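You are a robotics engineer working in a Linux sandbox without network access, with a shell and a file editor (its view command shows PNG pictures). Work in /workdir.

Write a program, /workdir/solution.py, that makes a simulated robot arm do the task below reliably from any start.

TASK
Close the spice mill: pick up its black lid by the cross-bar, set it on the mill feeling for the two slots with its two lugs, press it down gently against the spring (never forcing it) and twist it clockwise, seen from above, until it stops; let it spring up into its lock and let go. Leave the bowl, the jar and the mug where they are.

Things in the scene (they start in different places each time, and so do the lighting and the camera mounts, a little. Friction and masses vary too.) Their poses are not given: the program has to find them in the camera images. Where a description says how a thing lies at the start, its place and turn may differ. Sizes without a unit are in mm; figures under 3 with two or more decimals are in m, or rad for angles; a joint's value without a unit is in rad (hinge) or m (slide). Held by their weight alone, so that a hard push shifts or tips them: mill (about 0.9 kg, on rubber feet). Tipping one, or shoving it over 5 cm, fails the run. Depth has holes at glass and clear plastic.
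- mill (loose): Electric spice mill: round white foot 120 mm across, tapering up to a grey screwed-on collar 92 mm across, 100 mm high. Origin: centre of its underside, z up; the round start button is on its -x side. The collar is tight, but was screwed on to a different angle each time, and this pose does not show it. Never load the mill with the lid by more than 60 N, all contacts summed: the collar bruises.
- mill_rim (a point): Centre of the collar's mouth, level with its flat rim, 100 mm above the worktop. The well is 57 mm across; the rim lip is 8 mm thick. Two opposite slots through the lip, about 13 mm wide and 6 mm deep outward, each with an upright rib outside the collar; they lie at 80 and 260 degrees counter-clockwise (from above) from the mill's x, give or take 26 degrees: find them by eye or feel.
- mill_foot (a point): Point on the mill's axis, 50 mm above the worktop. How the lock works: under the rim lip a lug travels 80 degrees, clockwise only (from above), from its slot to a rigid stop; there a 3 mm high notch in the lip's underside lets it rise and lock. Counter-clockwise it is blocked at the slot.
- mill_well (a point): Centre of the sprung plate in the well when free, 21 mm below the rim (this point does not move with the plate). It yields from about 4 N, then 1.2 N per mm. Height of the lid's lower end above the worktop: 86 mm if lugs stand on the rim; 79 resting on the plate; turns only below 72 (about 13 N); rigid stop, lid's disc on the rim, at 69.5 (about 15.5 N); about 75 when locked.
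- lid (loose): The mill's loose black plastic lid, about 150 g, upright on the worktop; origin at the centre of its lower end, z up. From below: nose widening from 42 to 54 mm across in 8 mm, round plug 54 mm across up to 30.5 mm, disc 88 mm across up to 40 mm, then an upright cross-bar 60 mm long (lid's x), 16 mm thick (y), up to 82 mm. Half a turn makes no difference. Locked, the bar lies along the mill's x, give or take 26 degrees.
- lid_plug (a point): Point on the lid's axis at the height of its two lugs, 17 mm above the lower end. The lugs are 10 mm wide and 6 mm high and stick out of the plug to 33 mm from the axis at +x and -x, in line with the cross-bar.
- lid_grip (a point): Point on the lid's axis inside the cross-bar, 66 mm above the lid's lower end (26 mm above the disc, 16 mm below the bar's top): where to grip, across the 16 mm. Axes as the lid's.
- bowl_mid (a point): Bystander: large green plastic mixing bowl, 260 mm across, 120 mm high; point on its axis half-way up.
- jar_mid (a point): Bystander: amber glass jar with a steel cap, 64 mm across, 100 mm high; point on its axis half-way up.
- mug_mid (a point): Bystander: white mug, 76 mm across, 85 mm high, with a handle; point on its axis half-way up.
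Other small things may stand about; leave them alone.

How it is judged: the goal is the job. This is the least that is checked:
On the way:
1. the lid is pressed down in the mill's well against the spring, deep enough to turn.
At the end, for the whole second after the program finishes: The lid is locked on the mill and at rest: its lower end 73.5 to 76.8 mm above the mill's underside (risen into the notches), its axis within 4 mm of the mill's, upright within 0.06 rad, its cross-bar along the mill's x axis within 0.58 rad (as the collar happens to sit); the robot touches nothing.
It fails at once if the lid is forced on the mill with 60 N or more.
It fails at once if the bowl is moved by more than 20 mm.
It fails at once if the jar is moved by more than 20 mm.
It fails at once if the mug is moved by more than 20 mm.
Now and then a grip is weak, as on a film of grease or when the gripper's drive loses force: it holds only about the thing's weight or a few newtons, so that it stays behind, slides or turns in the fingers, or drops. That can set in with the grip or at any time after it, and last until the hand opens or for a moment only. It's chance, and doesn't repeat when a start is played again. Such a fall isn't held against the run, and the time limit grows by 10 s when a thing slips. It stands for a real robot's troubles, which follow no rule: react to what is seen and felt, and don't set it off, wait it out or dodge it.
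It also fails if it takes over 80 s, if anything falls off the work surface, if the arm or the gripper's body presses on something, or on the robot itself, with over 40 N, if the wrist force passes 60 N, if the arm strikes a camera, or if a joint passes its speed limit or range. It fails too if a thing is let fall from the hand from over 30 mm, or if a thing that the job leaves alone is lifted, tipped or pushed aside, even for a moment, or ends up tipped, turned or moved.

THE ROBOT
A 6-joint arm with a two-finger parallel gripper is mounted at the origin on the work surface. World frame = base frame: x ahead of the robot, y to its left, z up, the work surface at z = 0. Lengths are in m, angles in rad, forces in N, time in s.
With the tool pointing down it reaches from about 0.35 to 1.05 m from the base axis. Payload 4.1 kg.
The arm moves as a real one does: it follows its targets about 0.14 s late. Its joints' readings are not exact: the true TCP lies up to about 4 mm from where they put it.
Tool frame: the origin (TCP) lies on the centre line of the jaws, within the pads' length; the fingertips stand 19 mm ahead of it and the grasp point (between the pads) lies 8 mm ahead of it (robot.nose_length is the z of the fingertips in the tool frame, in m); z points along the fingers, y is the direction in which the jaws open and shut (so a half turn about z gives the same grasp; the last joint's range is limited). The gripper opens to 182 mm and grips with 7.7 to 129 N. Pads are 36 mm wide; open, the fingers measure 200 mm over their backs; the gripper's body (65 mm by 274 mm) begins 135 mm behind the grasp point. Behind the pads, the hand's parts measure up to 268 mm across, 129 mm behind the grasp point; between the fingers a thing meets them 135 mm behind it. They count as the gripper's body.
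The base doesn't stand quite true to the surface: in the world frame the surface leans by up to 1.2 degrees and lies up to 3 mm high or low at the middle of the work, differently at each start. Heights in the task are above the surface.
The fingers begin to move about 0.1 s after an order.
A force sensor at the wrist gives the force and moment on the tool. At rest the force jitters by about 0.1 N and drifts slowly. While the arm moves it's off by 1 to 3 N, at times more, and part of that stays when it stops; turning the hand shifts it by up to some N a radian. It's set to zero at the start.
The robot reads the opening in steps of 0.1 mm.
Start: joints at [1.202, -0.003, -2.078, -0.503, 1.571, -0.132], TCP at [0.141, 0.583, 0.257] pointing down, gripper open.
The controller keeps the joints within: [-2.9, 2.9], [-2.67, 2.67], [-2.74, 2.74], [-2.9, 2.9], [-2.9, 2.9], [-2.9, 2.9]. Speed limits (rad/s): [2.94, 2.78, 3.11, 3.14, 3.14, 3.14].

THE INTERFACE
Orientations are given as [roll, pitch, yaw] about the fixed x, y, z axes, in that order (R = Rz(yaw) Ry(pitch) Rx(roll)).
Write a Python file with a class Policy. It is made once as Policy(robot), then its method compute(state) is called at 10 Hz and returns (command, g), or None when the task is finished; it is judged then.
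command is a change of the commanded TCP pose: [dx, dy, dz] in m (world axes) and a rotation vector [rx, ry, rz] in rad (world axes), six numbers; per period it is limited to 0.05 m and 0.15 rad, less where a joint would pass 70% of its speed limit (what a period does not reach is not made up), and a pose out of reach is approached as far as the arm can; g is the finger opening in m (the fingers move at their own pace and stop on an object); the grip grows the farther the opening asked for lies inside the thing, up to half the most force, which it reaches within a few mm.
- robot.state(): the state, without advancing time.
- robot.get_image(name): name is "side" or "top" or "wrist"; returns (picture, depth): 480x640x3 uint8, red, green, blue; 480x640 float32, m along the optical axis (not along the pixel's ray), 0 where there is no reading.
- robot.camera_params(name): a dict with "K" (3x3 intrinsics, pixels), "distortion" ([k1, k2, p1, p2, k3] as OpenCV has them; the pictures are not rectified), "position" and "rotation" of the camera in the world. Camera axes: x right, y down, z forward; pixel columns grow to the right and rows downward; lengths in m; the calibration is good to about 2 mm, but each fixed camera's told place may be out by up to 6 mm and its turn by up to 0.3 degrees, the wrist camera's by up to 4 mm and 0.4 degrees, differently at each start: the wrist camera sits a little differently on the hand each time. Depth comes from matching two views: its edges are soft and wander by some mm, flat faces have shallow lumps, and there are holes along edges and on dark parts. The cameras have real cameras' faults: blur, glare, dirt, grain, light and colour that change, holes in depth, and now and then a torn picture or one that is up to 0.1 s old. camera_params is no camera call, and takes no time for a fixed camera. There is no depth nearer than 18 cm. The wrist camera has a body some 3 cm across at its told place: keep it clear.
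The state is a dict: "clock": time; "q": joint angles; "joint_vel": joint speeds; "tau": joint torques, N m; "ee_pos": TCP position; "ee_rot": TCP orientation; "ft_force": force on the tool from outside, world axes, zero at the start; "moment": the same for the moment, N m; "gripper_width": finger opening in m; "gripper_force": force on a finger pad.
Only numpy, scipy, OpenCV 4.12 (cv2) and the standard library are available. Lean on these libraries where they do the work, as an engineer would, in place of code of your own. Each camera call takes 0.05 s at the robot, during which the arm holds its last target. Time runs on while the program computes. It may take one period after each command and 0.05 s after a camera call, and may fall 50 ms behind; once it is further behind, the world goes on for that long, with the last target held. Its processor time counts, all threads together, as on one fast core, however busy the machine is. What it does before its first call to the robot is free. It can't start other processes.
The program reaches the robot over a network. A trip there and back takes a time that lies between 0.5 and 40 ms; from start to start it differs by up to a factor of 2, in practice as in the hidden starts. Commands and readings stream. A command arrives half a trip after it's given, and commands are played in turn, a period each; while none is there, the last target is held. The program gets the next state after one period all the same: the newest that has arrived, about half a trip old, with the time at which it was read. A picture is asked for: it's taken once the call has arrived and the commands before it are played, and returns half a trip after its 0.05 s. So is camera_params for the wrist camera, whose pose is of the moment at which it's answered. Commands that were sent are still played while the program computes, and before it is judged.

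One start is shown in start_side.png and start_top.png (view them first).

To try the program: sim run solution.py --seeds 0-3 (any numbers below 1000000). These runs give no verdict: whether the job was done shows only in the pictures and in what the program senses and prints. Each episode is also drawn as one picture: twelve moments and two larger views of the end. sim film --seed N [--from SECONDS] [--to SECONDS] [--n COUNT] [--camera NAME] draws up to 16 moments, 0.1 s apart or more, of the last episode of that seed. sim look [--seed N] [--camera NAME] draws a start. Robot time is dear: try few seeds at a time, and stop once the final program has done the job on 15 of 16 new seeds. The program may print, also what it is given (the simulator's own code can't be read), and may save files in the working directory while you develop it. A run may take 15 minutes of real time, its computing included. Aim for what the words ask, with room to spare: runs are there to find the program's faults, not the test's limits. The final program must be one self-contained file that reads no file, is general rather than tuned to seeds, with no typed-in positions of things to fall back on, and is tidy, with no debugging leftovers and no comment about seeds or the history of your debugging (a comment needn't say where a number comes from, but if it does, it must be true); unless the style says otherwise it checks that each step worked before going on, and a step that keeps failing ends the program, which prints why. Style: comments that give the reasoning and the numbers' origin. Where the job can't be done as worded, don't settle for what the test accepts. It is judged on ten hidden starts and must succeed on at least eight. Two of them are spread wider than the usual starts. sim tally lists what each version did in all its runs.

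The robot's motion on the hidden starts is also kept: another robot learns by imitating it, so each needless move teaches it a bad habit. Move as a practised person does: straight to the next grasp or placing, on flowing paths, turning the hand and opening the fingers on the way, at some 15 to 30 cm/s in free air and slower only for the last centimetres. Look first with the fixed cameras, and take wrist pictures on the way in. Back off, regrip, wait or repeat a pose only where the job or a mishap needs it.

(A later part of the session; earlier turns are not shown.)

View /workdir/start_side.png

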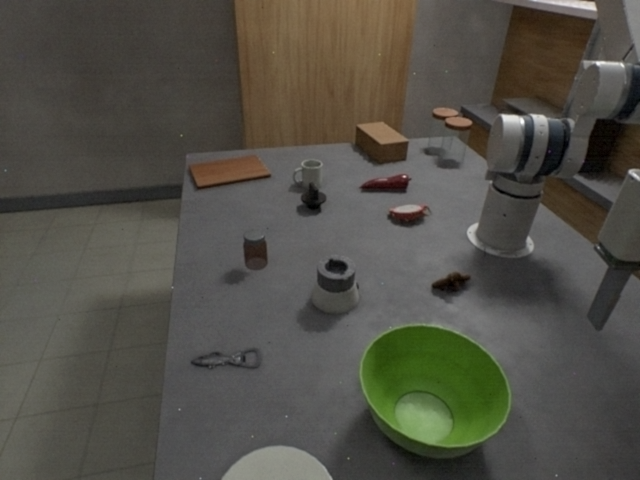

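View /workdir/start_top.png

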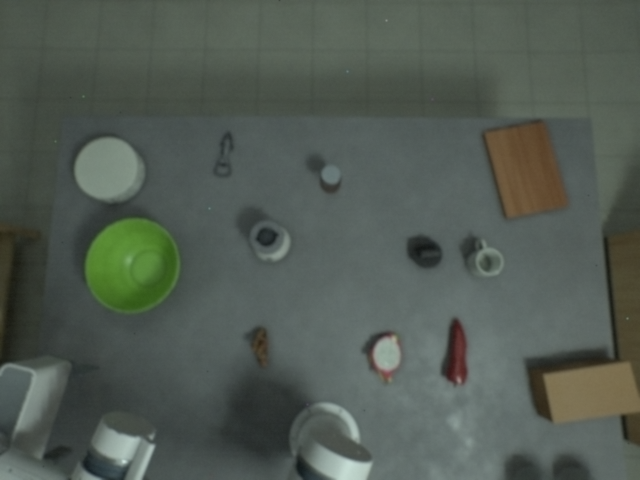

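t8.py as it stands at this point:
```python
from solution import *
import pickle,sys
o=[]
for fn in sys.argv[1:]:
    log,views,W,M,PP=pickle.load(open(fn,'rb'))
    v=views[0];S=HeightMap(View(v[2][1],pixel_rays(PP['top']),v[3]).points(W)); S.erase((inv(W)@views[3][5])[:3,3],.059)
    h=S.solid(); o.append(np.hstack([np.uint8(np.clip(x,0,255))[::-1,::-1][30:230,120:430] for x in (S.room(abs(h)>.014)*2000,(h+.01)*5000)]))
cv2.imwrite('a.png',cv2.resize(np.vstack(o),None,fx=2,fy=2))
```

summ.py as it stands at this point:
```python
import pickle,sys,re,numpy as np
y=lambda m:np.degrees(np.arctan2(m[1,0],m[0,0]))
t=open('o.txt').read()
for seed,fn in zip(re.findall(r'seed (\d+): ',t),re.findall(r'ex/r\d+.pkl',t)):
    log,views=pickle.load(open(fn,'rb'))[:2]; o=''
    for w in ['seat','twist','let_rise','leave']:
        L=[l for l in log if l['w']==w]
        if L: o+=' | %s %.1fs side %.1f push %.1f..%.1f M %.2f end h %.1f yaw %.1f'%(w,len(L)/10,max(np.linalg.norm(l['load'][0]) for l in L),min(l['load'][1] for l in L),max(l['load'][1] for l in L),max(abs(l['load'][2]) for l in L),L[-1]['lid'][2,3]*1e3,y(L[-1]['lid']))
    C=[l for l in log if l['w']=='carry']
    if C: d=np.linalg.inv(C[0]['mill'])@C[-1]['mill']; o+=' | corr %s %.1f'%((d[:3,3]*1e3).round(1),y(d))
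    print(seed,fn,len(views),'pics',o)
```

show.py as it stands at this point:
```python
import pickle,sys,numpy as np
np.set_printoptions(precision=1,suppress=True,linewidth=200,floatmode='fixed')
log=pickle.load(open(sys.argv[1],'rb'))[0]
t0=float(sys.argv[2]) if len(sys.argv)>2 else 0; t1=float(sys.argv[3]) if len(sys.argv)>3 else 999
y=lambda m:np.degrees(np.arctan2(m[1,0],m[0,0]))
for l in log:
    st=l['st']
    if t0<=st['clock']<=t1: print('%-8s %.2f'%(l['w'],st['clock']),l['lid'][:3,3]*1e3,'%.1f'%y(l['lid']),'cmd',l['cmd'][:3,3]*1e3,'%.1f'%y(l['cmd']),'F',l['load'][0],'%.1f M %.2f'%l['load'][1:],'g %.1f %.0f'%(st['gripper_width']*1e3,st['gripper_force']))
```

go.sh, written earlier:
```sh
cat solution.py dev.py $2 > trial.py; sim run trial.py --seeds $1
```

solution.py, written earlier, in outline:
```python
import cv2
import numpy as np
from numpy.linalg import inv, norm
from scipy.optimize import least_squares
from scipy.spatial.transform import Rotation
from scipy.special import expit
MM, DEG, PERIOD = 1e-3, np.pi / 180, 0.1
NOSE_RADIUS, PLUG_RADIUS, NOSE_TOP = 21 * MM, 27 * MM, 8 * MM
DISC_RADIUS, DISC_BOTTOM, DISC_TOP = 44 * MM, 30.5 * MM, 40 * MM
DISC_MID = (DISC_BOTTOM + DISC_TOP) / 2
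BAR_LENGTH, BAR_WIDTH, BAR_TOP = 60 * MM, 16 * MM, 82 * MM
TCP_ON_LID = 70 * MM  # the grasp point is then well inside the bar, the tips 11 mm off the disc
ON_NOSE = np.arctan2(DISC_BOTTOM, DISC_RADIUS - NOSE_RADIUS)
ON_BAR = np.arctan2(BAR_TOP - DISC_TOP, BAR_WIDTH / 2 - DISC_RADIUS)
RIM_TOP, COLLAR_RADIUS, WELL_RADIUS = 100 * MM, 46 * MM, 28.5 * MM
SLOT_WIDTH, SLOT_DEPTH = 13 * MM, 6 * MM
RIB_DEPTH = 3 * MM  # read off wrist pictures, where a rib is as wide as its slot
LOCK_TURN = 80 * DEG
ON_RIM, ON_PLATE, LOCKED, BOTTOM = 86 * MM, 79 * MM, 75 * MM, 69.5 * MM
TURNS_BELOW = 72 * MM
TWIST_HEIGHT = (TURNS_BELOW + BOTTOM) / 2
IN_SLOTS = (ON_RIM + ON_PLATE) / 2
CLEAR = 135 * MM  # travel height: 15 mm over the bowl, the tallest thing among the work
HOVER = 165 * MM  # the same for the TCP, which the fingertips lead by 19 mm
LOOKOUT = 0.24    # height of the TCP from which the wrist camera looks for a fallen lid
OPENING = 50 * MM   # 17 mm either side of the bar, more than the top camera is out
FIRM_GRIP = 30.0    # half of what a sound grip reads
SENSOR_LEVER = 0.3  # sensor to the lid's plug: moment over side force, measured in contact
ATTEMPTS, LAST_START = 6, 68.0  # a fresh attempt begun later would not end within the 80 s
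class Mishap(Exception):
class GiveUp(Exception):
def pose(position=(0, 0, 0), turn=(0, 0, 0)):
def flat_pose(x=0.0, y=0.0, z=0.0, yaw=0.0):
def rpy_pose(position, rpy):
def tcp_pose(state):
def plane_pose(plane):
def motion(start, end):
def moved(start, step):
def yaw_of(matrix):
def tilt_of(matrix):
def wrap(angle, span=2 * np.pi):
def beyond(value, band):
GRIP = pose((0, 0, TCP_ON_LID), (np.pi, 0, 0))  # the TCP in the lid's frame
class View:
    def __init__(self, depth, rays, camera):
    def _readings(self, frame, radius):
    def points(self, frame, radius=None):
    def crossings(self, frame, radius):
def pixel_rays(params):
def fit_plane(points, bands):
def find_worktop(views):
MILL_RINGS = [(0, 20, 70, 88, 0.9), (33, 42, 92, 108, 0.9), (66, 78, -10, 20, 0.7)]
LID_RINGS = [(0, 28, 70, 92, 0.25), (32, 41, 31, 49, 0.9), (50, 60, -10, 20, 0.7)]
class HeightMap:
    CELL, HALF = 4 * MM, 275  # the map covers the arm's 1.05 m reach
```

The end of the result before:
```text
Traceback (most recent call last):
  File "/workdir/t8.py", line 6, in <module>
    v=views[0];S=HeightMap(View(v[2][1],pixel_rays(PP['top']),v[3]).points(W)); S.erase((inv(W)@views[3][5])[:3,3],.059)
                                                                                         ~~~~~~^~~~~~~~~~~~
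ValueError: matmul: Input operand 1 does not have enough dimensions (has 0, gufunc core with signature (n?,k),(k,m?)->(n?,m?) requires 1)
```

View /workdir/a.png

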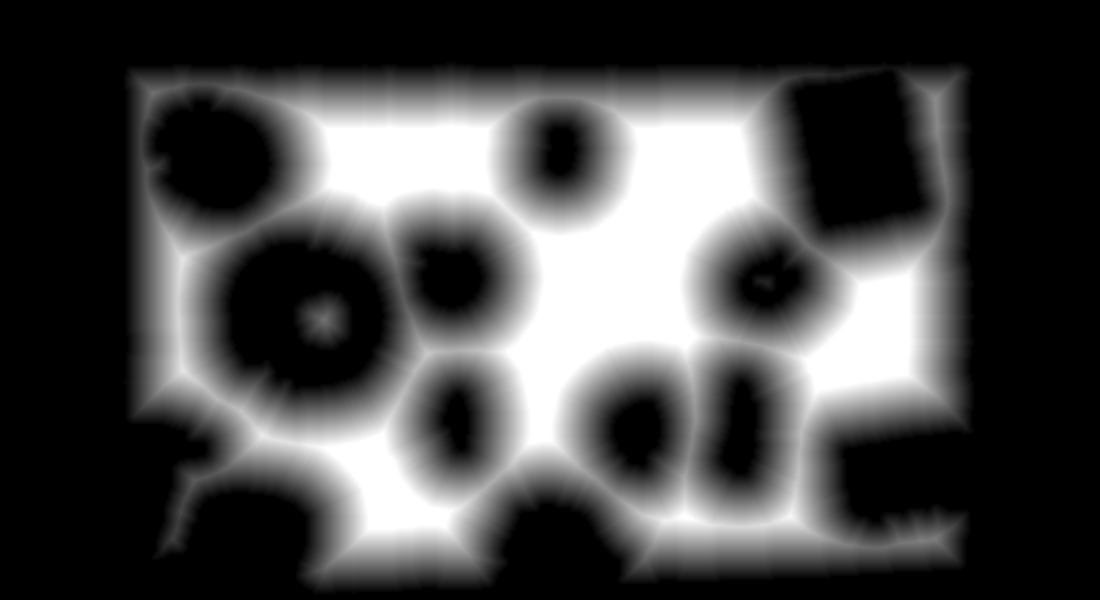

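```bash
cd /workdir; cat > t8.py <<'E'
from solution import *
import pickle,sys,glob
for fn in glob.glob('ex/r*.pkl'):
    log,views,W,M,PP=pickle.load(open(fn,'rb'))
    if PP is None: continue
    v=views[0];S=HeightMap(View(v[2][1],pixel_rays(PP['top']),v[3]).points(W)); S.erase((inv(W)@[w for w in views if w[5] is not None][0][5])[:3,3],.059)
    h=S.solid(); R=norm(S.xy,axis=2); room=S.room(abs(h)>.014); ok=(room>.1)&(R>.48)&(R<.72)
    bowl=(S.xy[...,1]>.29)&(S.xy[...,0]>.35)&(S.xy[...,0]<.7)&(S.xy[...,1]<.7)
    c=S.xy[bowl&(h>.088)].mean(0); ring=S.xy[bowl&(h>.108)]-c
    sect=len(set((np.arctan2(ring[:,1],ring[:,0])/DEG//15).astype(int)))
    print(fn,ok.sum(),(ok&(S.room(h>.108)>.2)).sum(),'bowl sectors over 108:',sect,'/24')
E
python3 t8.py
mk(){ cat > $1 <<E
_Q=Policy
class Policy(_Q):
    n=0
    def compute(s,st):
        c=super().compute(st)
        if c is not None and ($2 or s.n):
            s.n+=1
            if $3<=s.n<$4: c=(c[0],0.018)
        return c
E
}
mk inj_a.py "s.where()=='carry'" 1 8; mk inj_b.py "s.where()=='twist'" 9 12; mk inj_c.py "(s.where()=='carry' and s.strokes.time_left()<0.75)" 1 4
(bash go.sh 9-9 inj_a.py;  bash go.sh 10-10 inj_b.py;  bash go.sh 11-11 inj_c.py) | tee o.txt; python3 summ.py
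```

```text
ex/r5920.pkl 7656 6312 bowl sectors over 108: 17 /24
ex/r6908.pkl 7226 5878 bowl sectors over 108: 16 /24
ex/r10652.pkl 8149 7277 bowl sectors over 108: 20 /24
ex/r6911.pkl 9820 8262 bowl sectors over 108: 15 /24
ex/r17452.pkl 6025 4405 bowl sectors over 108: 17 /24
ex/r17451.pkl 6756 6375 bowl sectors over 108: 14 /24
ex/r6909.pkl 7242 6059 bowl sectors over 108: 16 /24
ex/r6910.pkl 8358 7181 bowl sectors over 108: 18 /24
ex/r14206.pkl 7986 7379 bowl sectors over 108: 15 /24
ex/r11790.pkl 6756 6375 bowl sectors over 108: 14 /24
ex/r11789.pkl 7986 7379 bowl sectors over 108: 15 /24
seed 9: ran (18.67 s, 0.15 s of it while the program computed)
  peaks (forces smoothed over 0.04 s; joint_speed as a share of its limit): {'wrist_N': 18.99, 'joint_speed': 0.33}
  printed:
    At 5.3 s: the lid has slipped out of the hand.
    felt True hold [ 0.4  0.  70.9] tilt 0.0
    seen [-0.8 -0.6 77. ] -82.1
    The lid is locked.
    ex/r19763.pkl
seed 9 drawn, picture: /workdir/pics/film_24_9.png
1 run
seed 10: ran (18.6 s, 0.17 s of it while the program computed)
  peaks (forces smoothed over 0.04 s; joint_speed as a share of its limit): {'wrist_N': 33.23, 'joint_speed': 0.34}
  printed:
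    At 10.7 s: the grip is weak.
    felt True hold [ 0. -0. 70.] tilt 0.0
    seen [-0.5  1.6 75.7] -84.3
    The lid is locked.
    ex/r20833.pkl
seed 10 drawn, picture: /workdir/pics/film_25_10.png
1 run
seed 11: ran (14.97 s, 0.14 s of it while the program computed)
  peaks (forces smoothed over 0.04 s; joint_speed as a share of its limit): {'wrist_N': 38.34, 'joint_speed': 0.36}
  printed:
    At 6.6 s: the lid has slipped out of the hand.
    felt False hold [ 0. -0. 70.] tilt 0.0
    seen [-2.1 -0.1 75.7] -81.6
    The lid is locked.
    ex/r21852.pkl
seed 11 drawn, picture: /workdir/pics/film_26_11.png
1 run
9 ex/r19763.pkl 9 pics  | seat 2.4s side 3.8 push -0.7..14.9 M 0.05 end h 71.7 yaw -0.0 | twist 2.5s side 5.2 push 15.3..21.5 M 0.29 end h 71.3 yaw -82.3 | let_rise 0.9s side 10.0 push 11.0..22.0 M 0.70 end h 74.4 yaw -83.0 | leave 0.9s side 3.5 push 0.3..10.7 M 0.07 end h 134.0 yaw -83.0 | corr [-3.1  2.5  2.3] 4.2
10 ex/r20833.pkl 7 pics  | seat 2.9s side 4.2 push -0.1..13.0 M 0.06 end h 72.6 yaw -48.1 | twist 2.8s side 9.0 push 8.8..29.0 M 0.37 end h 72.4 yaw -83.3 | let_rise 1.1s side 10.8 push 4.1..9.5 M 0.47 end h 75.6 yaw -84.1 | leave 0.9s side 2.7 push -4.8..3.4 M 0.04 end h 132.9 yaw -84.1 | corr [-3.1 -1.5  3.5] 4.2
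11 ex/r21852.pkl 9 pics  | seat 0.9s side 2.9 push 0.0..12.0 M 0.01 end h 72.9 yaw 1.1 | twist 2.4s side 13.6 push 1.3..34.7 M 0.19 end h 71.7 yaw -80.9 | let_rise 0.1s side 4.0 push 5.4..5.4 M 0.30 end h 71.7 yaw -81.7 | leave 0.9s side 3.6 push -3.4..3.4 M 0.35 end h 129.4 yaw -83.1 | corr [ 3.8 -0.4  4.2] 2.0
```

```bash
cd /workdir; python3 show.py ex/r21852.pkl 6 13; echo; python3 show.py ex/r20833.pkl 10 16.5; echo; python3 show.py ex/r19763.pkl 14.5 17
```

```text
carry    6.01 [-21.5 -10.6 139.3] 1.1 cmd [  0.0  -0.0 137.8] 0.0 F [0.2 0.6] -0.8 M -0.01 g 15.7 64
carry    6.11 [-12.7  -3.0 137.8] 0.4 cmd [  0.0  -0.0 132.2] 0.0 F [0.0 0.5] -0.0 M -0.01 g 15.7 64
carry    6.21 [ -6.1  -1.1 136.8] -0.1 cmd [  0.0  -0.0 125.6] 0.0 F [0.8 0.7] 1.6 M 0.00 g 17.8 1
carry    6.31 [ -1.1  -2.8 135.7] -0.1 cmd [  0.0  -0.0 118.6] 0.0 F [0.1 0.3] 1.3 M 0.01 g 17.9 0
carry    6.46 [ -2.9  -3.1 125.2] -2.1 cmd [ -3.2   0.4 108.4] -1.7 F [0.1 0.2] 0.8 M 0.00 g 17.9 0
recover  6.61 [ -3.5  -0.6 116.0] -2.0 cmd [ -3.2   0.4 108.4] -1.7 F [-0.0  0.2] 1.3 M -0.00 g 1.6 0
recover  6.71 [ -3.1  -0.2 111.5] -1.9 cmd [ -3.2   0.4 108.4] -1.7 F [ 0.6 -0.6] 3.4 M 0.02 g 0.4 2
recover  6.81 [ -2.9   0.2 109.3] -1.9 cmd [ -3.2   0.4 108.4] -1.7 F [-1.7  0.2] 7.3 M -0.00 g 15.9 3
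recover  6.91 [ -2.0  -0.8 110.1] -1.9 cmd [ -3.2   0.4 108.4] -1.7 F [-6.6 -0.2] 30.8 M -0.08 g 39.5 13
recover  7.01 [ -1.3  -1.8 110.9] -1.9 cmd [ -3.2   0.4 108.4] -1.7 F [-6.8 -1.2] 36.0 M -0.11 g 48.7 15
recover  7.11 [ -1.2  -1.9 111.0] -1.8 cmd [ -3.2   0.4 108.4] -1.7 F [-6.8 -1.3] 36.5 M -0.13 g 49.7 15
recover  7.21 [ -1.2  -1.9 111.0] -1.8 cmd [ -3.2   0.4 111.2] -1.7 F [-6.8 -1.3] 36.7 M -0.12 g 49.8 15
recover  7.36 [ -1.2  -1.9 111.0] -1.8 cmd [ -3.2   0.4 118.6] -1.7 F [-6.8 -1.3] 36.7 M -0.10 g 49.8 15
recover  7.46 [ -1.7  -1.0 111.0] -1.8 cmd [ -3.2   0.4 129.1] -1.7 F [-5.8 -0.3] 31.8 M -0.09 g 49.8 13
recover  7.56 [ -4.4   2.9 112.2] -1.8 cmd [ -3.2   0.4 141.2] -1.7 F [-0.2  3.6] 12.3 M 0.08 g 50.0 5
recover  7.66 [ -6.1   5.1 118.6] -1.8 cmd [ -3.2   0.4 153.2] -1.7 F [0.1 0.2] 0.7 M -0.01 g 50.0 0
recover  7.76 [ -5.9   4.7 129.8] -1.8 cmd [ -3.2   0.4 163.7] -1.7 F [0.2 0.2] 1.9 M -0.00 g 50.0 0
recover  7.86 [ -5.4   3.8 142.2] -1.8 cmd [ -3.2   0.4 171.1] -1.7 F [0.3 0.2] 1.6 M -0.00 g 50.0 0
recover  7.96 [ -5.0   3.1 153.4] -1.8 cmd [ -3.2   0.4 174.0] -1.7 F [0.3 0.2] 1.6 M 0.00 g 50.0 0
recover  8.06 [ -4.8   2.7 162.2] -1.8 cmd [ -3.2   0.4 174.0] -1.7 F [0.1 0.2] 1.8 M -0.01 g 50.0 0
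grasp    8.16 [ -4.1   1.6 168.9] -1.8 cmd [ -3.1   0.4 170.7] -1.6 F [0.2 0.2] 1.9 M -0.02 g 50.0 0
grasp    8.32 [ -3.4   0.6 172.4] -1.8 cmd [ -2.9   0.2 162.0] -1.3 F [ 0.4 -0.0] 2.0 M -0.02 g 50.0 0
grasp    8.42 [ -2.7   0.7 172.6] -1.6 cmd [ -2.6  -0.1 149.4] -1.0 F [-0.5  0.1] -0.3 M 0.01 g 50.0 0
grasp    8.52 [  1.1  -3.7 171.8] -1.3 cmd [ -2.3  -0.4 134.5] -0.5 F [0.4 0.2] 3.4 M -0.01 g 50.0 0
grasp    8.62 [  1.6  -3.6 160.2] -1.0 cmd [ -2.0  -0.7 118.8] -0.1 F [0.0 0.3] 2.6 M 0.00 g 50.0 0
grasp    8.72 [  1.4  -3.6 145.3] -0.6 cmd [ -1.6  -1.0 103.8] 0.3 F [0.0 0.2] 1.4 M -0.01 g 50.0 0
grasp    8.82 [  1.7  -3.8 129.7] -0.2 cmd [-1.3 -1.2 91.2] 0.7 F [0.2 0.2] 2.0 M 0.00 g 50.0 0
grasp    8.92 [  1.9  -3.8 114.3] 0.2 cmd [-1.1 -1.4 82.5] 0.9 F [0.1 0.2] 1.7 M -0.01 g 50.0 0
grasp    9.02 [  1.8  -3.6 100.5] 0.6 cmd [-1.0 -1.5 79.3] 1.0 F [0.1 0.3] 0.8 M -0.01 g 50.0 0
grasp    9.12 [ 1.5 -3.0 89.9] 0.8 cmd [-1.0 -1.5 79.3] 1.0 F [0.0 0.2] 0.6 M -0.00 g 50.0 0
grasp    9.22 [ 1.2 -2.7 84.1] 1.0 cmd [-1.0 -1.5 79.3] 1.0 F [0.2 0.3] 1.2 M 0.00 g 34.5 0
seat     9.32 [ 0.8 -2.4 82.1] 1.0 cmd [-1.0 -1.5 77.9] 1.0 F [-0.0  0.0] 0.0 M 0.00 g 15.7 64
seat     9.42 [ 0.9 -2.5 82.0] 1.0 cmd [-1.1 -1.3 76.5] 1.0 F [-2.2 -0.3] 1.4 M -0.01 g 15.7 64
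seat     9.52 [ 0.9 -2.5 81.0] 1.0 cmd [-1.1 -1.3 75.1] 1.0 F [-0.9 -0.0] 2.0 M 0.00 g 15.7 64
seat     9.62 [ 0.9 -2.4 79.3] 1.1 cmd [-1.1 -1.3 73.7] 1.0 F [0.8 0.3] 4.0 M -0.01 g 15.7 64
seat     9.72 [ 0.9 -2.4 77.8] 1.1 cmd [-1.1 -1.3 72.3] 1.0 F [0.3 0.0] 5.9 M -0.01 g 15.7 64
seat     9.82 [ 0.9 -2.5 76.5] 1.1 cmd [-1.1 -1.3 71.0] 1.0 F [-0.9 -0.4] 7.6 M -0.01 g 15.7 64
seat     9.92 [ 1.0 -2.5 75.1] 1.1 cmd [-1.2 -1.2 70.0] 1.0 F [-1.8 -0.7] 9.4 M 0.00 g 15.7 64
seat     10.02 [ 1.0 -2.5 73.9] 1.1 cmd [-1.3 -1.1 69.3] 1.0 F [-2.3 -1.0] 10.7 M 0.00 g 15.7 64
seat     10.12 [ 1.0 -2.5 72.9] 1.1 cmd [-1.4 -0.9 68.8] 1.0 F [-2.6 -1.2] 12.0 M -0.01 g 15.7 64
twist    10.22 [ 1.2 -3.0 72.6] 1.1 cmd [-1.8 -0.2 69.9] -0.2 F [-11.5  -1.3] 28.0 M -0.07 g 15.9 64
twist    10.32 [ 1.4 -3.2 72.5] 1.1 cmd [-2.2  0.5 71.7] -2.6 F [-13.5  -1.6] 34.7 M -0.12 g 15.9 64
twist    10.42 [ 1.4 -3.2 72.6] 0.2 cmd [-2.4  0.8 72.6] -6.2 F [-4.5 -0.7] 25.7 M 0.16 g 15.9 64
twist    10.52 [ 1.1 -3.2 73.2] -1.9 cmd [-2.4  0.8 72.5] -11.0 F [ 1.3 -0.2] 10.3 M 0.08 g 15.7 64
twist    10.62 [ 0.2 -2.8 73.8] -5.2 cmd [-2.3  0.7 72.3] -17.0 F [ 1.5 -0.2] 10.1 M 0.09 g 15.7 64
twist    10.72 [-0.5 -2.2 73.6] -9.7 cmd [-2.3  0.6 72.1] -23.0 F [2.0 0.2] 9.7 M 0.10 g 15.7 64
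twist    10.82 [-0.6 -1.7 73.4] -15.1 cmd [-2.1  0.2 72.0] -29.0 F [4.7 1.0] 10.4 M 0.15 g 15.7 64
twist    10.92 [-0.5 -1.2 73.2] -20.9 cmd [-1.7 -0.4 72.0] -35.0 F [7.8 1.8] 10.3 M 0.17 g 15.7 64
twist    11.02 [-0.9 -1.0 73.0] -26.8 cmd [-1.3 -1.1 72.0] -41.0 F [9.1 1.4] 11.2 M 0.19 g 15.7 64
twist    11.12 [-1.1 -0.9 72.9] -32.8 cmd [-1.0 -1.6 72.1] -47.0 F [6.8 0.8] 10.7 M 0.17 g 15.7 64
twist    11.22 [-1.1 -1.1 72.6] -38.8 cmd [-1.0 -1.7 72.2] -53.0 F [1.0 0.3] 17.1 M 0.15 g 15.7 64
twist    11.32 [-0.7 -1.6 72.7] -44.8 cmd [-1.0 -1.7 72.3] -59.0 F [0.6 0.6] 17.3 M 0.14 g 15.7 64
twist    11.42 [-0.6 -1.7 72.7] -50.8 cmd [-1.0 -1.7 72.4] -65.0 F [1.4 0.5] 15.3 M 0.16 g 15.7 64
twist    11.52 [-0.7 -1.7 72.7] -56.8 cmd [-0.9 -1.8 72.5] -69.6 F [1.7 0.4] 14.7 M 0.14 g 15.7 64
twist    11.62 [-0.7 -1.6 72.8] -62.5 cmd [-0.9 -1.9 72.6] -72.9 F [1.6 0.4] 13.9 M 0.11 g 15.7 64
twist    11.72 [-0.7 -1.5 72.8] -67.3 cmd [-0.8 -2.0 72.7] -75.2 F [1.6 0.4] 13.9 M 0.11 g 15.7 64
twist    11.82 [-0.9 -1.3 72.6] -71.0 cmd [-0.7 -2.0 72.8] -76.9 F [1.9 1.7] 1.3 M 0.18 g 15.9 48
twist    11.92 [-1.8  0.1 71.4] -73.7 cmd [-0.6 -2.0 73.3] -78.1 F [0.2 1.4] 2.1 M 0.05 g 15.7 63
twist    12.02 [-1.9  0.1 71.4] -75.7 cmd [-0.6 -2.0 73.8] -79.0 F [0.9 0.7] 7.6 M 0.09 g 15.7 64
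twist    12.12 [-1.9  0.1 71.5] -77.1 cmd [-0.6 -2.0 74.3] -79.9 F [-0.2  0.1] 8.1 M 0.11 g 15.7 64
twist    12.22 [-1.9  0.1 71.6] -78.1 cmd [-0.6 -2.0 74.8] -80.8 F [0.6 0.4] 7.8 M 0.09 g 15.7 64
twist    12.32 [-2.0  0.2 71.6] -79.1 cmd [-0.6 -2.1 75.2] -81.7 F [1.7 0.3] 7.3 M 0.09 g 15.7 64
twist    12.42 [-2.1  0.3 71.6] -80.0 cmd [-0.5 -2.3 75.6] -82.6 F [ 2.5 -0.1] 7.6 M 0.11 g 15.7 64
twist    12.52 [-2.1  0.3 71.7] -80.9 cmd [-0.4 -2.5 76.1] -83.5 F [ 3.1 -0.5] 7.2 M 0.11 g 15.7 64
let_rise 12.62 [-2.2  0.4 71.7] -81.7 cmd [-0.3 -2.8 77.3] -83.3 F [ 3.7 -1.4] 5.4 M 0.30 g 15.7 64
leave    12.72 [-2.3  0.6 72.0] -82.4 cmd [-0.3 -2.8 77.3] -83.3 F [ 3.6 -0.1] 3.4 M 0.33 g 15.7 64
leave    12.82 [-2.3  0.6 72.6] -82.6 cmd [-0.3 -2.8 77.3] -83.3 F [ 2.2 -0.0] 3.4 M 0.35 g 15.7 64
leave    12.92 [-3.1  1.7 72.1] -82.7 cmd [-0.3 -2.8 81.1] -83.3 F [ 0.7 -0.4] -3.4 M 0.07 g 31.3 0

twist    10.09 [ 0.3 -1.0 71.1] -6.2 cmd [-0.6  1.3 67.8] -18.0 F [-0.2 -1.5] 13.8 M 0.04 g 15.7 64
twist    10.19 [ 0.3 -1.1 71.1] -10.6 cmd [-0.7  1.3 67.7] -24.0 F [-0.1 -1.5] 14.1 M 0.06 g 15.7 64
twist    10.29 [ 0.3 -1.2 71.2] -16.1 cmd [-0.8  1.2 67.5] -30.0 F [-0.2 -1.5] 14.4 M 0.04 g 15.7 64
twist    10.39 [ 0.4 -1.2 71.1] -21.9 cmd [-0.8  1.2 67.4] -36.0 F [-0.3 -1.6] 14.0 M 0.06 g 15.7 64
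twist    10.49 [ 0.4 -1.2 70.7] -27.8 cmd [-0.9  1.1 67.4] -42.0 F [-0.4 -1.5] 14.2 M 0.05 g 15.7 64
twist    10.59 [ 0.4 -1.2 70.5] -33.8 cmd [-0.9  1.1 67.5] -48.0 F [-0.4 -1.4] 14.2 M 0.06 g 15.7 64
recover  10.69 [ 0.4 -0.4 69.5] -39.8 cmd [-1.0  1.0 68.7] -48.0 F [ 0.7 -1.1] 6.3 M 0.10 g 17.8 2
recover  10.79 [ 0.4 -0.2 69.3] -44.9 cmd [-1.0  1.0 69.9] -48.0 F [ 0.2 -0.4] 7.6 M 0.09 g 18.1 2
recover  10.89 [ 0.4 -0.1 69.3] -46.8 cmd [-1.0  1.0 71.1] -48.0 F [ 0.2 -0.3] 6.6 M 0.09 g 18.1 2
recover  10.99 [ 0.4 -0.1 69.3] -47.5 cmd [-1.1  0.9 72.3] -48.0 F [ 1.0 -2.4] 6.8 M 0.09 g 15.7 64
recover  11.09 [ 0.3  0.5 69.2] -47.7 cmd [-1.0  0.4 73.5] -48.0 F [ 5.1 -3.7] 11.8 M 0.03 g 15.9 64
recover  11.19 [ 0.2  1.4 69.3] -47.7 cmd [-0.9 -0.3 74.7] -48.0 F [ 6.5 -4.5] 5.6 M 0.02 g 15.9 64
recover  11.29 [ 0.1  2.5 69.3] -47.7 cmd [-0.8 -1.0 75.9] -48.0 F [ 6.7 -4.5] 5.3 M -0.03 g 15.9 64
recover  11.39 [-0.1  3.4 69.2] -47.8 cmd [-0.7 -1.8 77.1] -48.0 F [ 7.4 -4.7] 6.3 M -0.01 g 15.9 64
recover  11.49 [-0.2  4.1 69.3] -47.8 cmd [-0.7 -1.8 77.1] -48.0 F [ 5.6 -3.5] 1.4 M 0.01 g 15.9 64
recover  11.59 [-0.2  4.6 69.6] -47.8 cmd [-0.7 -1.8 77.1] -48.0 F [ 4.1 -1.8] -3.0 M 0.03 g 15.7 64
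recover  11.69 [-0.0  3.0 72.0] -47.8 cmd [-0.7 -1.8 77.1] -48.0 F [0.1 0.1] 1.3 M 0.01 g 31.3 0
recover  11.79 [ 0.0  0.6 74.9] -47.9 cmd [-0.7 -1.8 77.1] -48.0 F [0.1 0.0] 1.6 M 0.01 g 47.3 0
recover  11.89 [-0.6 -0.8 76.5] -48.0 cmd [-0.7 -1.8 77.1] -48.0 F [0.1 0.1] 1.8 M -0.01 g 49.7 0
grasp    11.99 [-0.8 -1.2 77.1] -48.0 cmd [-0.6 -1.1 76.4] -48.0 F [0.1 0.1] 1.4 M 0.01 g 50.0 0
grasp    12.14 [-0.7 -1.5 77.4] -48.0 cmd [-0.5  0.6 74.9] -48.0 F [0.0 0.0] 1.6 M -0.00 g 50.0 0
grasp    12.24 [-0.7 -1.5 77.4] -48.0 cmd [-0.3  2.6 73.0] -47.9 F [0.0 0.1] 1.7 M 0.01 g 50.0 0
grasp    12.34 [-0.7 -1.5 77.4] -48.0 cmd [-0.1  4.2 71.4] -47.9 F [0.1 0.1] 1.5 M 0.01 g 50.0 0
grasp    12.44 [-0.8 -1.5 77.4] -48.1 cmd [-0.0  4.9 70.8] -47.9 F [ 0.3 -0.1] 2.4 M 0.02 g 50.0 0
grasp    12.54 [-1.0  0.8 75.5] -48.1 cmd [-0.0  4.9 70.8] -47.9 F [0.0 0.0] 1.6 M 0.01 g 50.0 0
grasp    12.64 [-1.4  3.1 73.3] -48.1 cmd [-0.0  4.9 70.8] -47.9 F [0.1 0.2] 1.1 M 0.00 g 34.5 0
seat     12.74 [-1.1  3.5 74.3] -48.1 cmd [ 0.3  4.6 71.1] -47.9 F [-0.0  0.0] 0.0 M 0.00 g 15.7 64
seat     12.84 [-1.1  3.4 74.3] -48.1 cmd [ 0.2  4.7 69.7] -47.9 F [-2.5  1.2] 1.3 M -0.02 g 15.7 64
seat     12.94 [-1.1  3.2 74.2] -48.1 cmd [ 0.1  5.0 68.3] -47.9 F [-3.5  1.6] 3.3 M -0.04 g 15.7 64
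seat     13.04 [-1.1  2.9 74.2] -48.1 cmd [-0.1  5.3 66.9] -47.9 F [-3.9  1.5] 3.1 M -0.04 g 15.7 64
seat     13.14 [-1.0  2.6 74.1] -48.1 cmd [-0.2  5.5 65.5] -47.9 F [-3.5  0.9] 5.1 M -0.05 g 15.7 64
seat     13.24 [-0.9  1.9 73.7] -48.1 cmd [-0.4  5.7 64.3] -47.9 F [-2.8  0.4] 8.4 M -0.06 g 15.7 64
seat     13.34 [-0.9  1.8 72.6] -48.1 cmd [-0.5  5.8 63.3] -47.9 F [-2.6  0.5] 8.8 M -0.05 g 15.7 64
twist    13.44 [-0.9  1.4 72.0] -48.1 cmd [-0.7  6.3 63.5] -49.1 F [-6.0  2.2] 19.0 M -0.14 g 15.7 65
twist    13.54 [-0.8  0.8 71.9] -48.2 cmd [-1.1  7.1 64.3] -51.5 F [-8.6  2.7] 24.9 M 0.01 g 15.7 65
twist    13.64 [-0.7  0.6 71.9] -49.1 cmd [-1.1  7.5 65.1] -55.1 F [-4.4  3.1] 25.7 M 0.32 g 15.7 65
twist    13.74 [-0.7  0.6 71.9] -51.2 cmd [-1.1  7.7 66.3] -59.9 F [-2.1  2.6] 28.4 M 0.37 g 15.7 65
twist    13.84 [-0.7  0.7 71.9] -54.4 cmd [-1.1  7.9 67.5] -65.9 F [-2.2  1.3] 29.0 M 0.34 g 15.7 65
twist    13.94 [-0.8  0.9 72.1] -58.9 cmd [-1.3  7.7 67.6] -70.2 F [ 0.9 -3.5] 15.1 M 0.10 g 15.7 65
twist    14.04 [-0.9  1.5 72.3] -64.1 cmd [-1.5  7.5 67.6] -73.3 F [ 0.7 -3.0] 8.9 M 0.02 g 15.7 65
twist    14.14 [-0.9  1.6 72.4] -68.6 cmd [-1.6  7.4 67.7] -75.6 F [-0.1 -2.4] 9.4 M 0.03 g 15.7 65
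twist    14.24 [-0.9  1.6 72.4] -72.0 cmd [-1.7  7.3 67.7] -77.2 F [-0.2 -2.3] 9.0 M 0.01 g 15.7 65
twist    14.34 [-0.9  1.6 72.4] -74.6 cmd [-1.9  7.2 67.7] -78.3 F [-0.2 -2.4] 9.5 M -0.00 g 15.7 65
twist    14.44 [-0.9  1.6 72.4] -76.4 cmd [-2.0  7.1 67.7] -79.2 F [-0.2 -2.3] 9.2 M -0.01 g 15.7 65
twist    14.54 [-0.9  1.6 72.4] -77.7 cmd [-2.1  7.0 67.8] -80.1 F [-0.2 -2.3] 9.3 M 0.01 g 15.7 65
twist    14.64 [-0.9  1.6 72.4] -78.8 cmd [-2.2  6.9 67.8] -81.0 F [-0.2 -2.3] 8.9 M 0.00 g 15.7 65
twist    14.74 [-0.9  1.6 72.4] -79.7 cmd [-2.4  6.8 67.8] -81.9 F [-0.2 -2.3] 9.2 M -0.01 g 15.7 65
twist    14.84 [-0.9  1.6 72.4] -80.6 cmd [-2.5  6.7 67.8] -82.8 F [-0.2 -2.3] 8.8 M 0.02 g 15.7 65
twist    14.94 [-0.9  1.6 72.4] -81.5 cmd [-2.6  6.6 67.9] -83.7 F [-0.2 -2.2] 9.1 M 0.01 g 15.7 65
twist    15.04 [-0.9  1.6 72.4] -82.4 cmd [-2.7  6.5 67.9] -84.6 F [-0.2 -2.2] 8.9 M -0.00 g 15.7 65
twist    15.14 [-0.9  1.6 72.4] -83.3 cmd [-2.8  6.4 67.9] -85.5 F [ 0.5 -1.7] 9.0 M 0.10 g 15.7 65
let_rise 15.24 [-0.9  1.6 72.4] -84.1 cmd [-2.8  6.4 69.1] -84.9 F [ 0.7 -1.5] 9.1 M 0.47 g 15.7 65
let_rise 15.34 [-0.9  1.7 72.4] -84.7 cmd [-2.9  6.3 70.3] -84.4 F [-0.2 -1.2] 9.5 M 0.47 g 15.7 65
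let_rise 15.44 [-0.9  2.0 72.5] -84.8 cmd [-2.9  5.7 71.5] -84.1 F [ 4.5 -4.0] 6.1 M 0.31 g 15.7 65
let_rise 15.54 [-1.0  2.6 73.0] -84.7 cmd [-2.8  4.8 72.7] -84.0 F [ 4.6 -3.6] 7.0 M 0.22 g 15.7 65
let_rise 15.64 [-1.1  3.5 73.3] -84.4 cmd [-2.7  3.8 73.9] -84.0 F [ 4.1 -3.0] 8.4 M 0.14 g 15.7 64
let_rise 15.74 [-1.2  4.2 73.3] -84.2 cmd [-2.8  2.7 75.1] -84.0 F [ 8.9 -6.1] 7.7 M 0.01 g 15.7 64
let_rise 15.84 [-1.3  4.5 73.5] -84.2 cmd [-2.9  1.6 76.3] -84.0 F [ 8.0 -5.4] 4.1 M 0.04 g 15.7 64
let_rise 15.94 [-1.2  4.3 73.9] -84.1 cmd [-3.0  0.4 77.3] -84.0 F [ 4.2 -2.7] 4.9 M 0.04 g 15.7 64
let_rise 16.04 [-1.2  4.2 74.4] -84.1 cmd [-2.9 -0.6 78.2] -84.0 F [ 0.7 -0.6] 5.0 M 0.01 g 15.7 64
let_rise 16.14 [-1.2  4.0 74.9] -84.1 cmd [-2.9 -1.3 79.0] -84.0 F [-2.4  1.2] 5.3 M 0.00 g 15.7 64
let_rise 16.24 [-1.1  3.4 75.6] -84.1 cmd [-2.9 -1.9 79.6] -84.0 F [-2.5  1.2] 4.8 M 0.04 g 15.7 64
leave    16.34 [-1.0  2.6 76.5] -84.1 cmd [-2.9 -1.9 79.6] -84.0 F [-2.4  0.9] 3.4 M 0.02 g 15.7 64
leave    16.44 [-0.9  2.1 77.0] -84.1 cmd [-2.9 -1.9 79.6] -84.0 F [-2.5  0.8] 2.2 M 0.01 g 15.7 64

twist    14.53 [-0.5 -1.5 71.3] -68.4 cmd [ 0.5  1.0 70.6] -75.6 F [ 1.7 -1.5] 18.2 M 0.10 g 15.7 65
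twist    14.62 [-0.5 -1.5 71.3] -71.9 cmd [ 0.4  0.9 70.7] -77.2 F [ 1.9 -1.5] 18.4 M 0.13 g 15.7 65
twist    14.72 [-0.6 -1.5 71.3] -74.4 cmd [ 0.3  0.8 70.9] -78.3 F [ 1.9 -1.6] 18.7 M 0.11 g 15.7 65
twist    14.82 [-0.6 -1.6 71.3] -76.3 cmd [ 0.3  0.6 71.1] -79.2 F [ 2.0 -1.6] 18.9 M 0.11 g 15.7 65
twist    14.93 [-0.6 -1.6 71.3] -77.6 cmd [ 0.2  0.5 71.3] -80.1 F [ 2.0 -1.7] 19.0 M 0.12 g 15.7 65
twist    15.03 [-0.6 -1.6 71.3] -78.7 cmd [ 0.1  0.3 71.5] -81.0 F [ 2.0 -1.7] 19.1 M 0.13 g 15.7 65
twist    15.12 [-0.6 -1.6 71.3] -79.6 cmd [ 0.1  0.2 71.7] -81.9 F [ 2.0 -1.6] 19.1 M 0.14 g 15.7 65
twist    15.22 [-0.7 -1.5 71.3] -80.5 cmd [ 0.1  0.0 72.0] -82.8 F [ 2.5 -0.8] 19.5 M 0.12 g 15.7 65
twist    15.32 [-0.7 -1.5 71.3] -81.4 cmd [ 0.1 -0.1 72.1] -83.7 F [ 2.1 -1.4] 18.5 M 0.13 g 15.7 65
twist    15.43 [-0.9 -1.5 71.3] -82.3 cmd [ 0.1 -0.3 72.3] -84.6 F [ 2.6 -1.2] 18.5 M 0.29 g 15.7 65
let_rise 15.53 [-1.0 -1.5 71.3] -83.1 cmd [ 0.1 -0.5 73.5] -84.0 F [ 2.4 -1.2] 18.6 M 0.67 g 15.7 65
let_rise 15.62 [-1.0 -1.3 71.3] -83.8 cmd [-0.0 -1.0 74.7] -83.5 F [ 4.6 -2.2] 22.0 M 0.70 g 15.7 65
let_rise 15.72 [-0.9 -0.7 71.3] -83.8 cmd [-0.4 -1.9 75.9] -83.0 F [ 7.7 -5.4] 15.7 M 0.40 g 15.7 65
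let_rise 15.82 [-0.9  0.2 71.4] -83.7 cmd [-0.9 -2.8 77.1] -82.9 F [ 8.5 -5.3] 12.0 M 0.22 g 15.7 65
let_rise 15.93 [-0.9  0.3 72.0] -83.3 cmd [-1.2 -3.7 78.3] -82.9 F [ 5.6 -4.0] 11.0 M 0.09 g 15.7 65
let_rise 16.02 [-0.9  0.1 72.6] -83.1 cmd [-1.4 -4.5 79.4] -82.9 F [ 2.1 -2.3] 11.7 M 0.04 g 15.7 65
let_rise 16.12 [-1.0  0.0 73.1] -83.0 cmd [-1.4 -5.1 80.4] -82.9 F [-1.0 -1.0] 11.7 M 0.03 g 15.7 65
let_rise 16.23 [-1.0 -0.1 73.7] -83.0 cmd [-1.4 -5.4 81.1] -82.9 F [-2.9  0.2] 11.9 M 0.05 g 15.7 65
let_rise 16.32 [-1.1 -0.4 74.4] -83.0 cmd [-1.4 -5.6 81.7] -82.9 F [-2.9  1.4] 11.1 M 0.05 g 15.7 64
leave    16.43 [-1.1 -0.7 75.1] -83.0 cmd [-1.4 -5.6 81.7] -82.9 F [-2.6  2.1] 10.7 M 0.07 g 15.7 64
leave    16.52 [-1.1 -0.8 75.6] -83.0 cmd [-1.4 -5.6 81.7] -82.9 F [-2.4  2.5] 9.8 M 0.07 g 15.7 64
leave    16.62 [-1.0 -0.1 75.3] -83.0 cmd [-1.4 -5.6 85.6] -82.9 F [-0.0  0.2] 1.1 M 0.03 g 31.2 0
leave    16.77 [-1.6 -2.4 78.7] -83.0 cmd [-1.4 -5.6 95.6] -82.9 F [0.1 0.1] 1.9 M 0.05 g 49.1 0
leave    16.88 [-1.9 -3.2 83.2] -83.0 cmd [ -1.4  -5.6 109.3] -82.9 F [0.1 0.1] 0.7 M 0.03 g 49.8 0
leave    16.98 [-2.1 -3.7 91.9] -83.0 cmd [ -1.4  -5.6 124.2] -82.9 F [0.1 0.0] 0.3 M 0.05 g 50.0 0
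```

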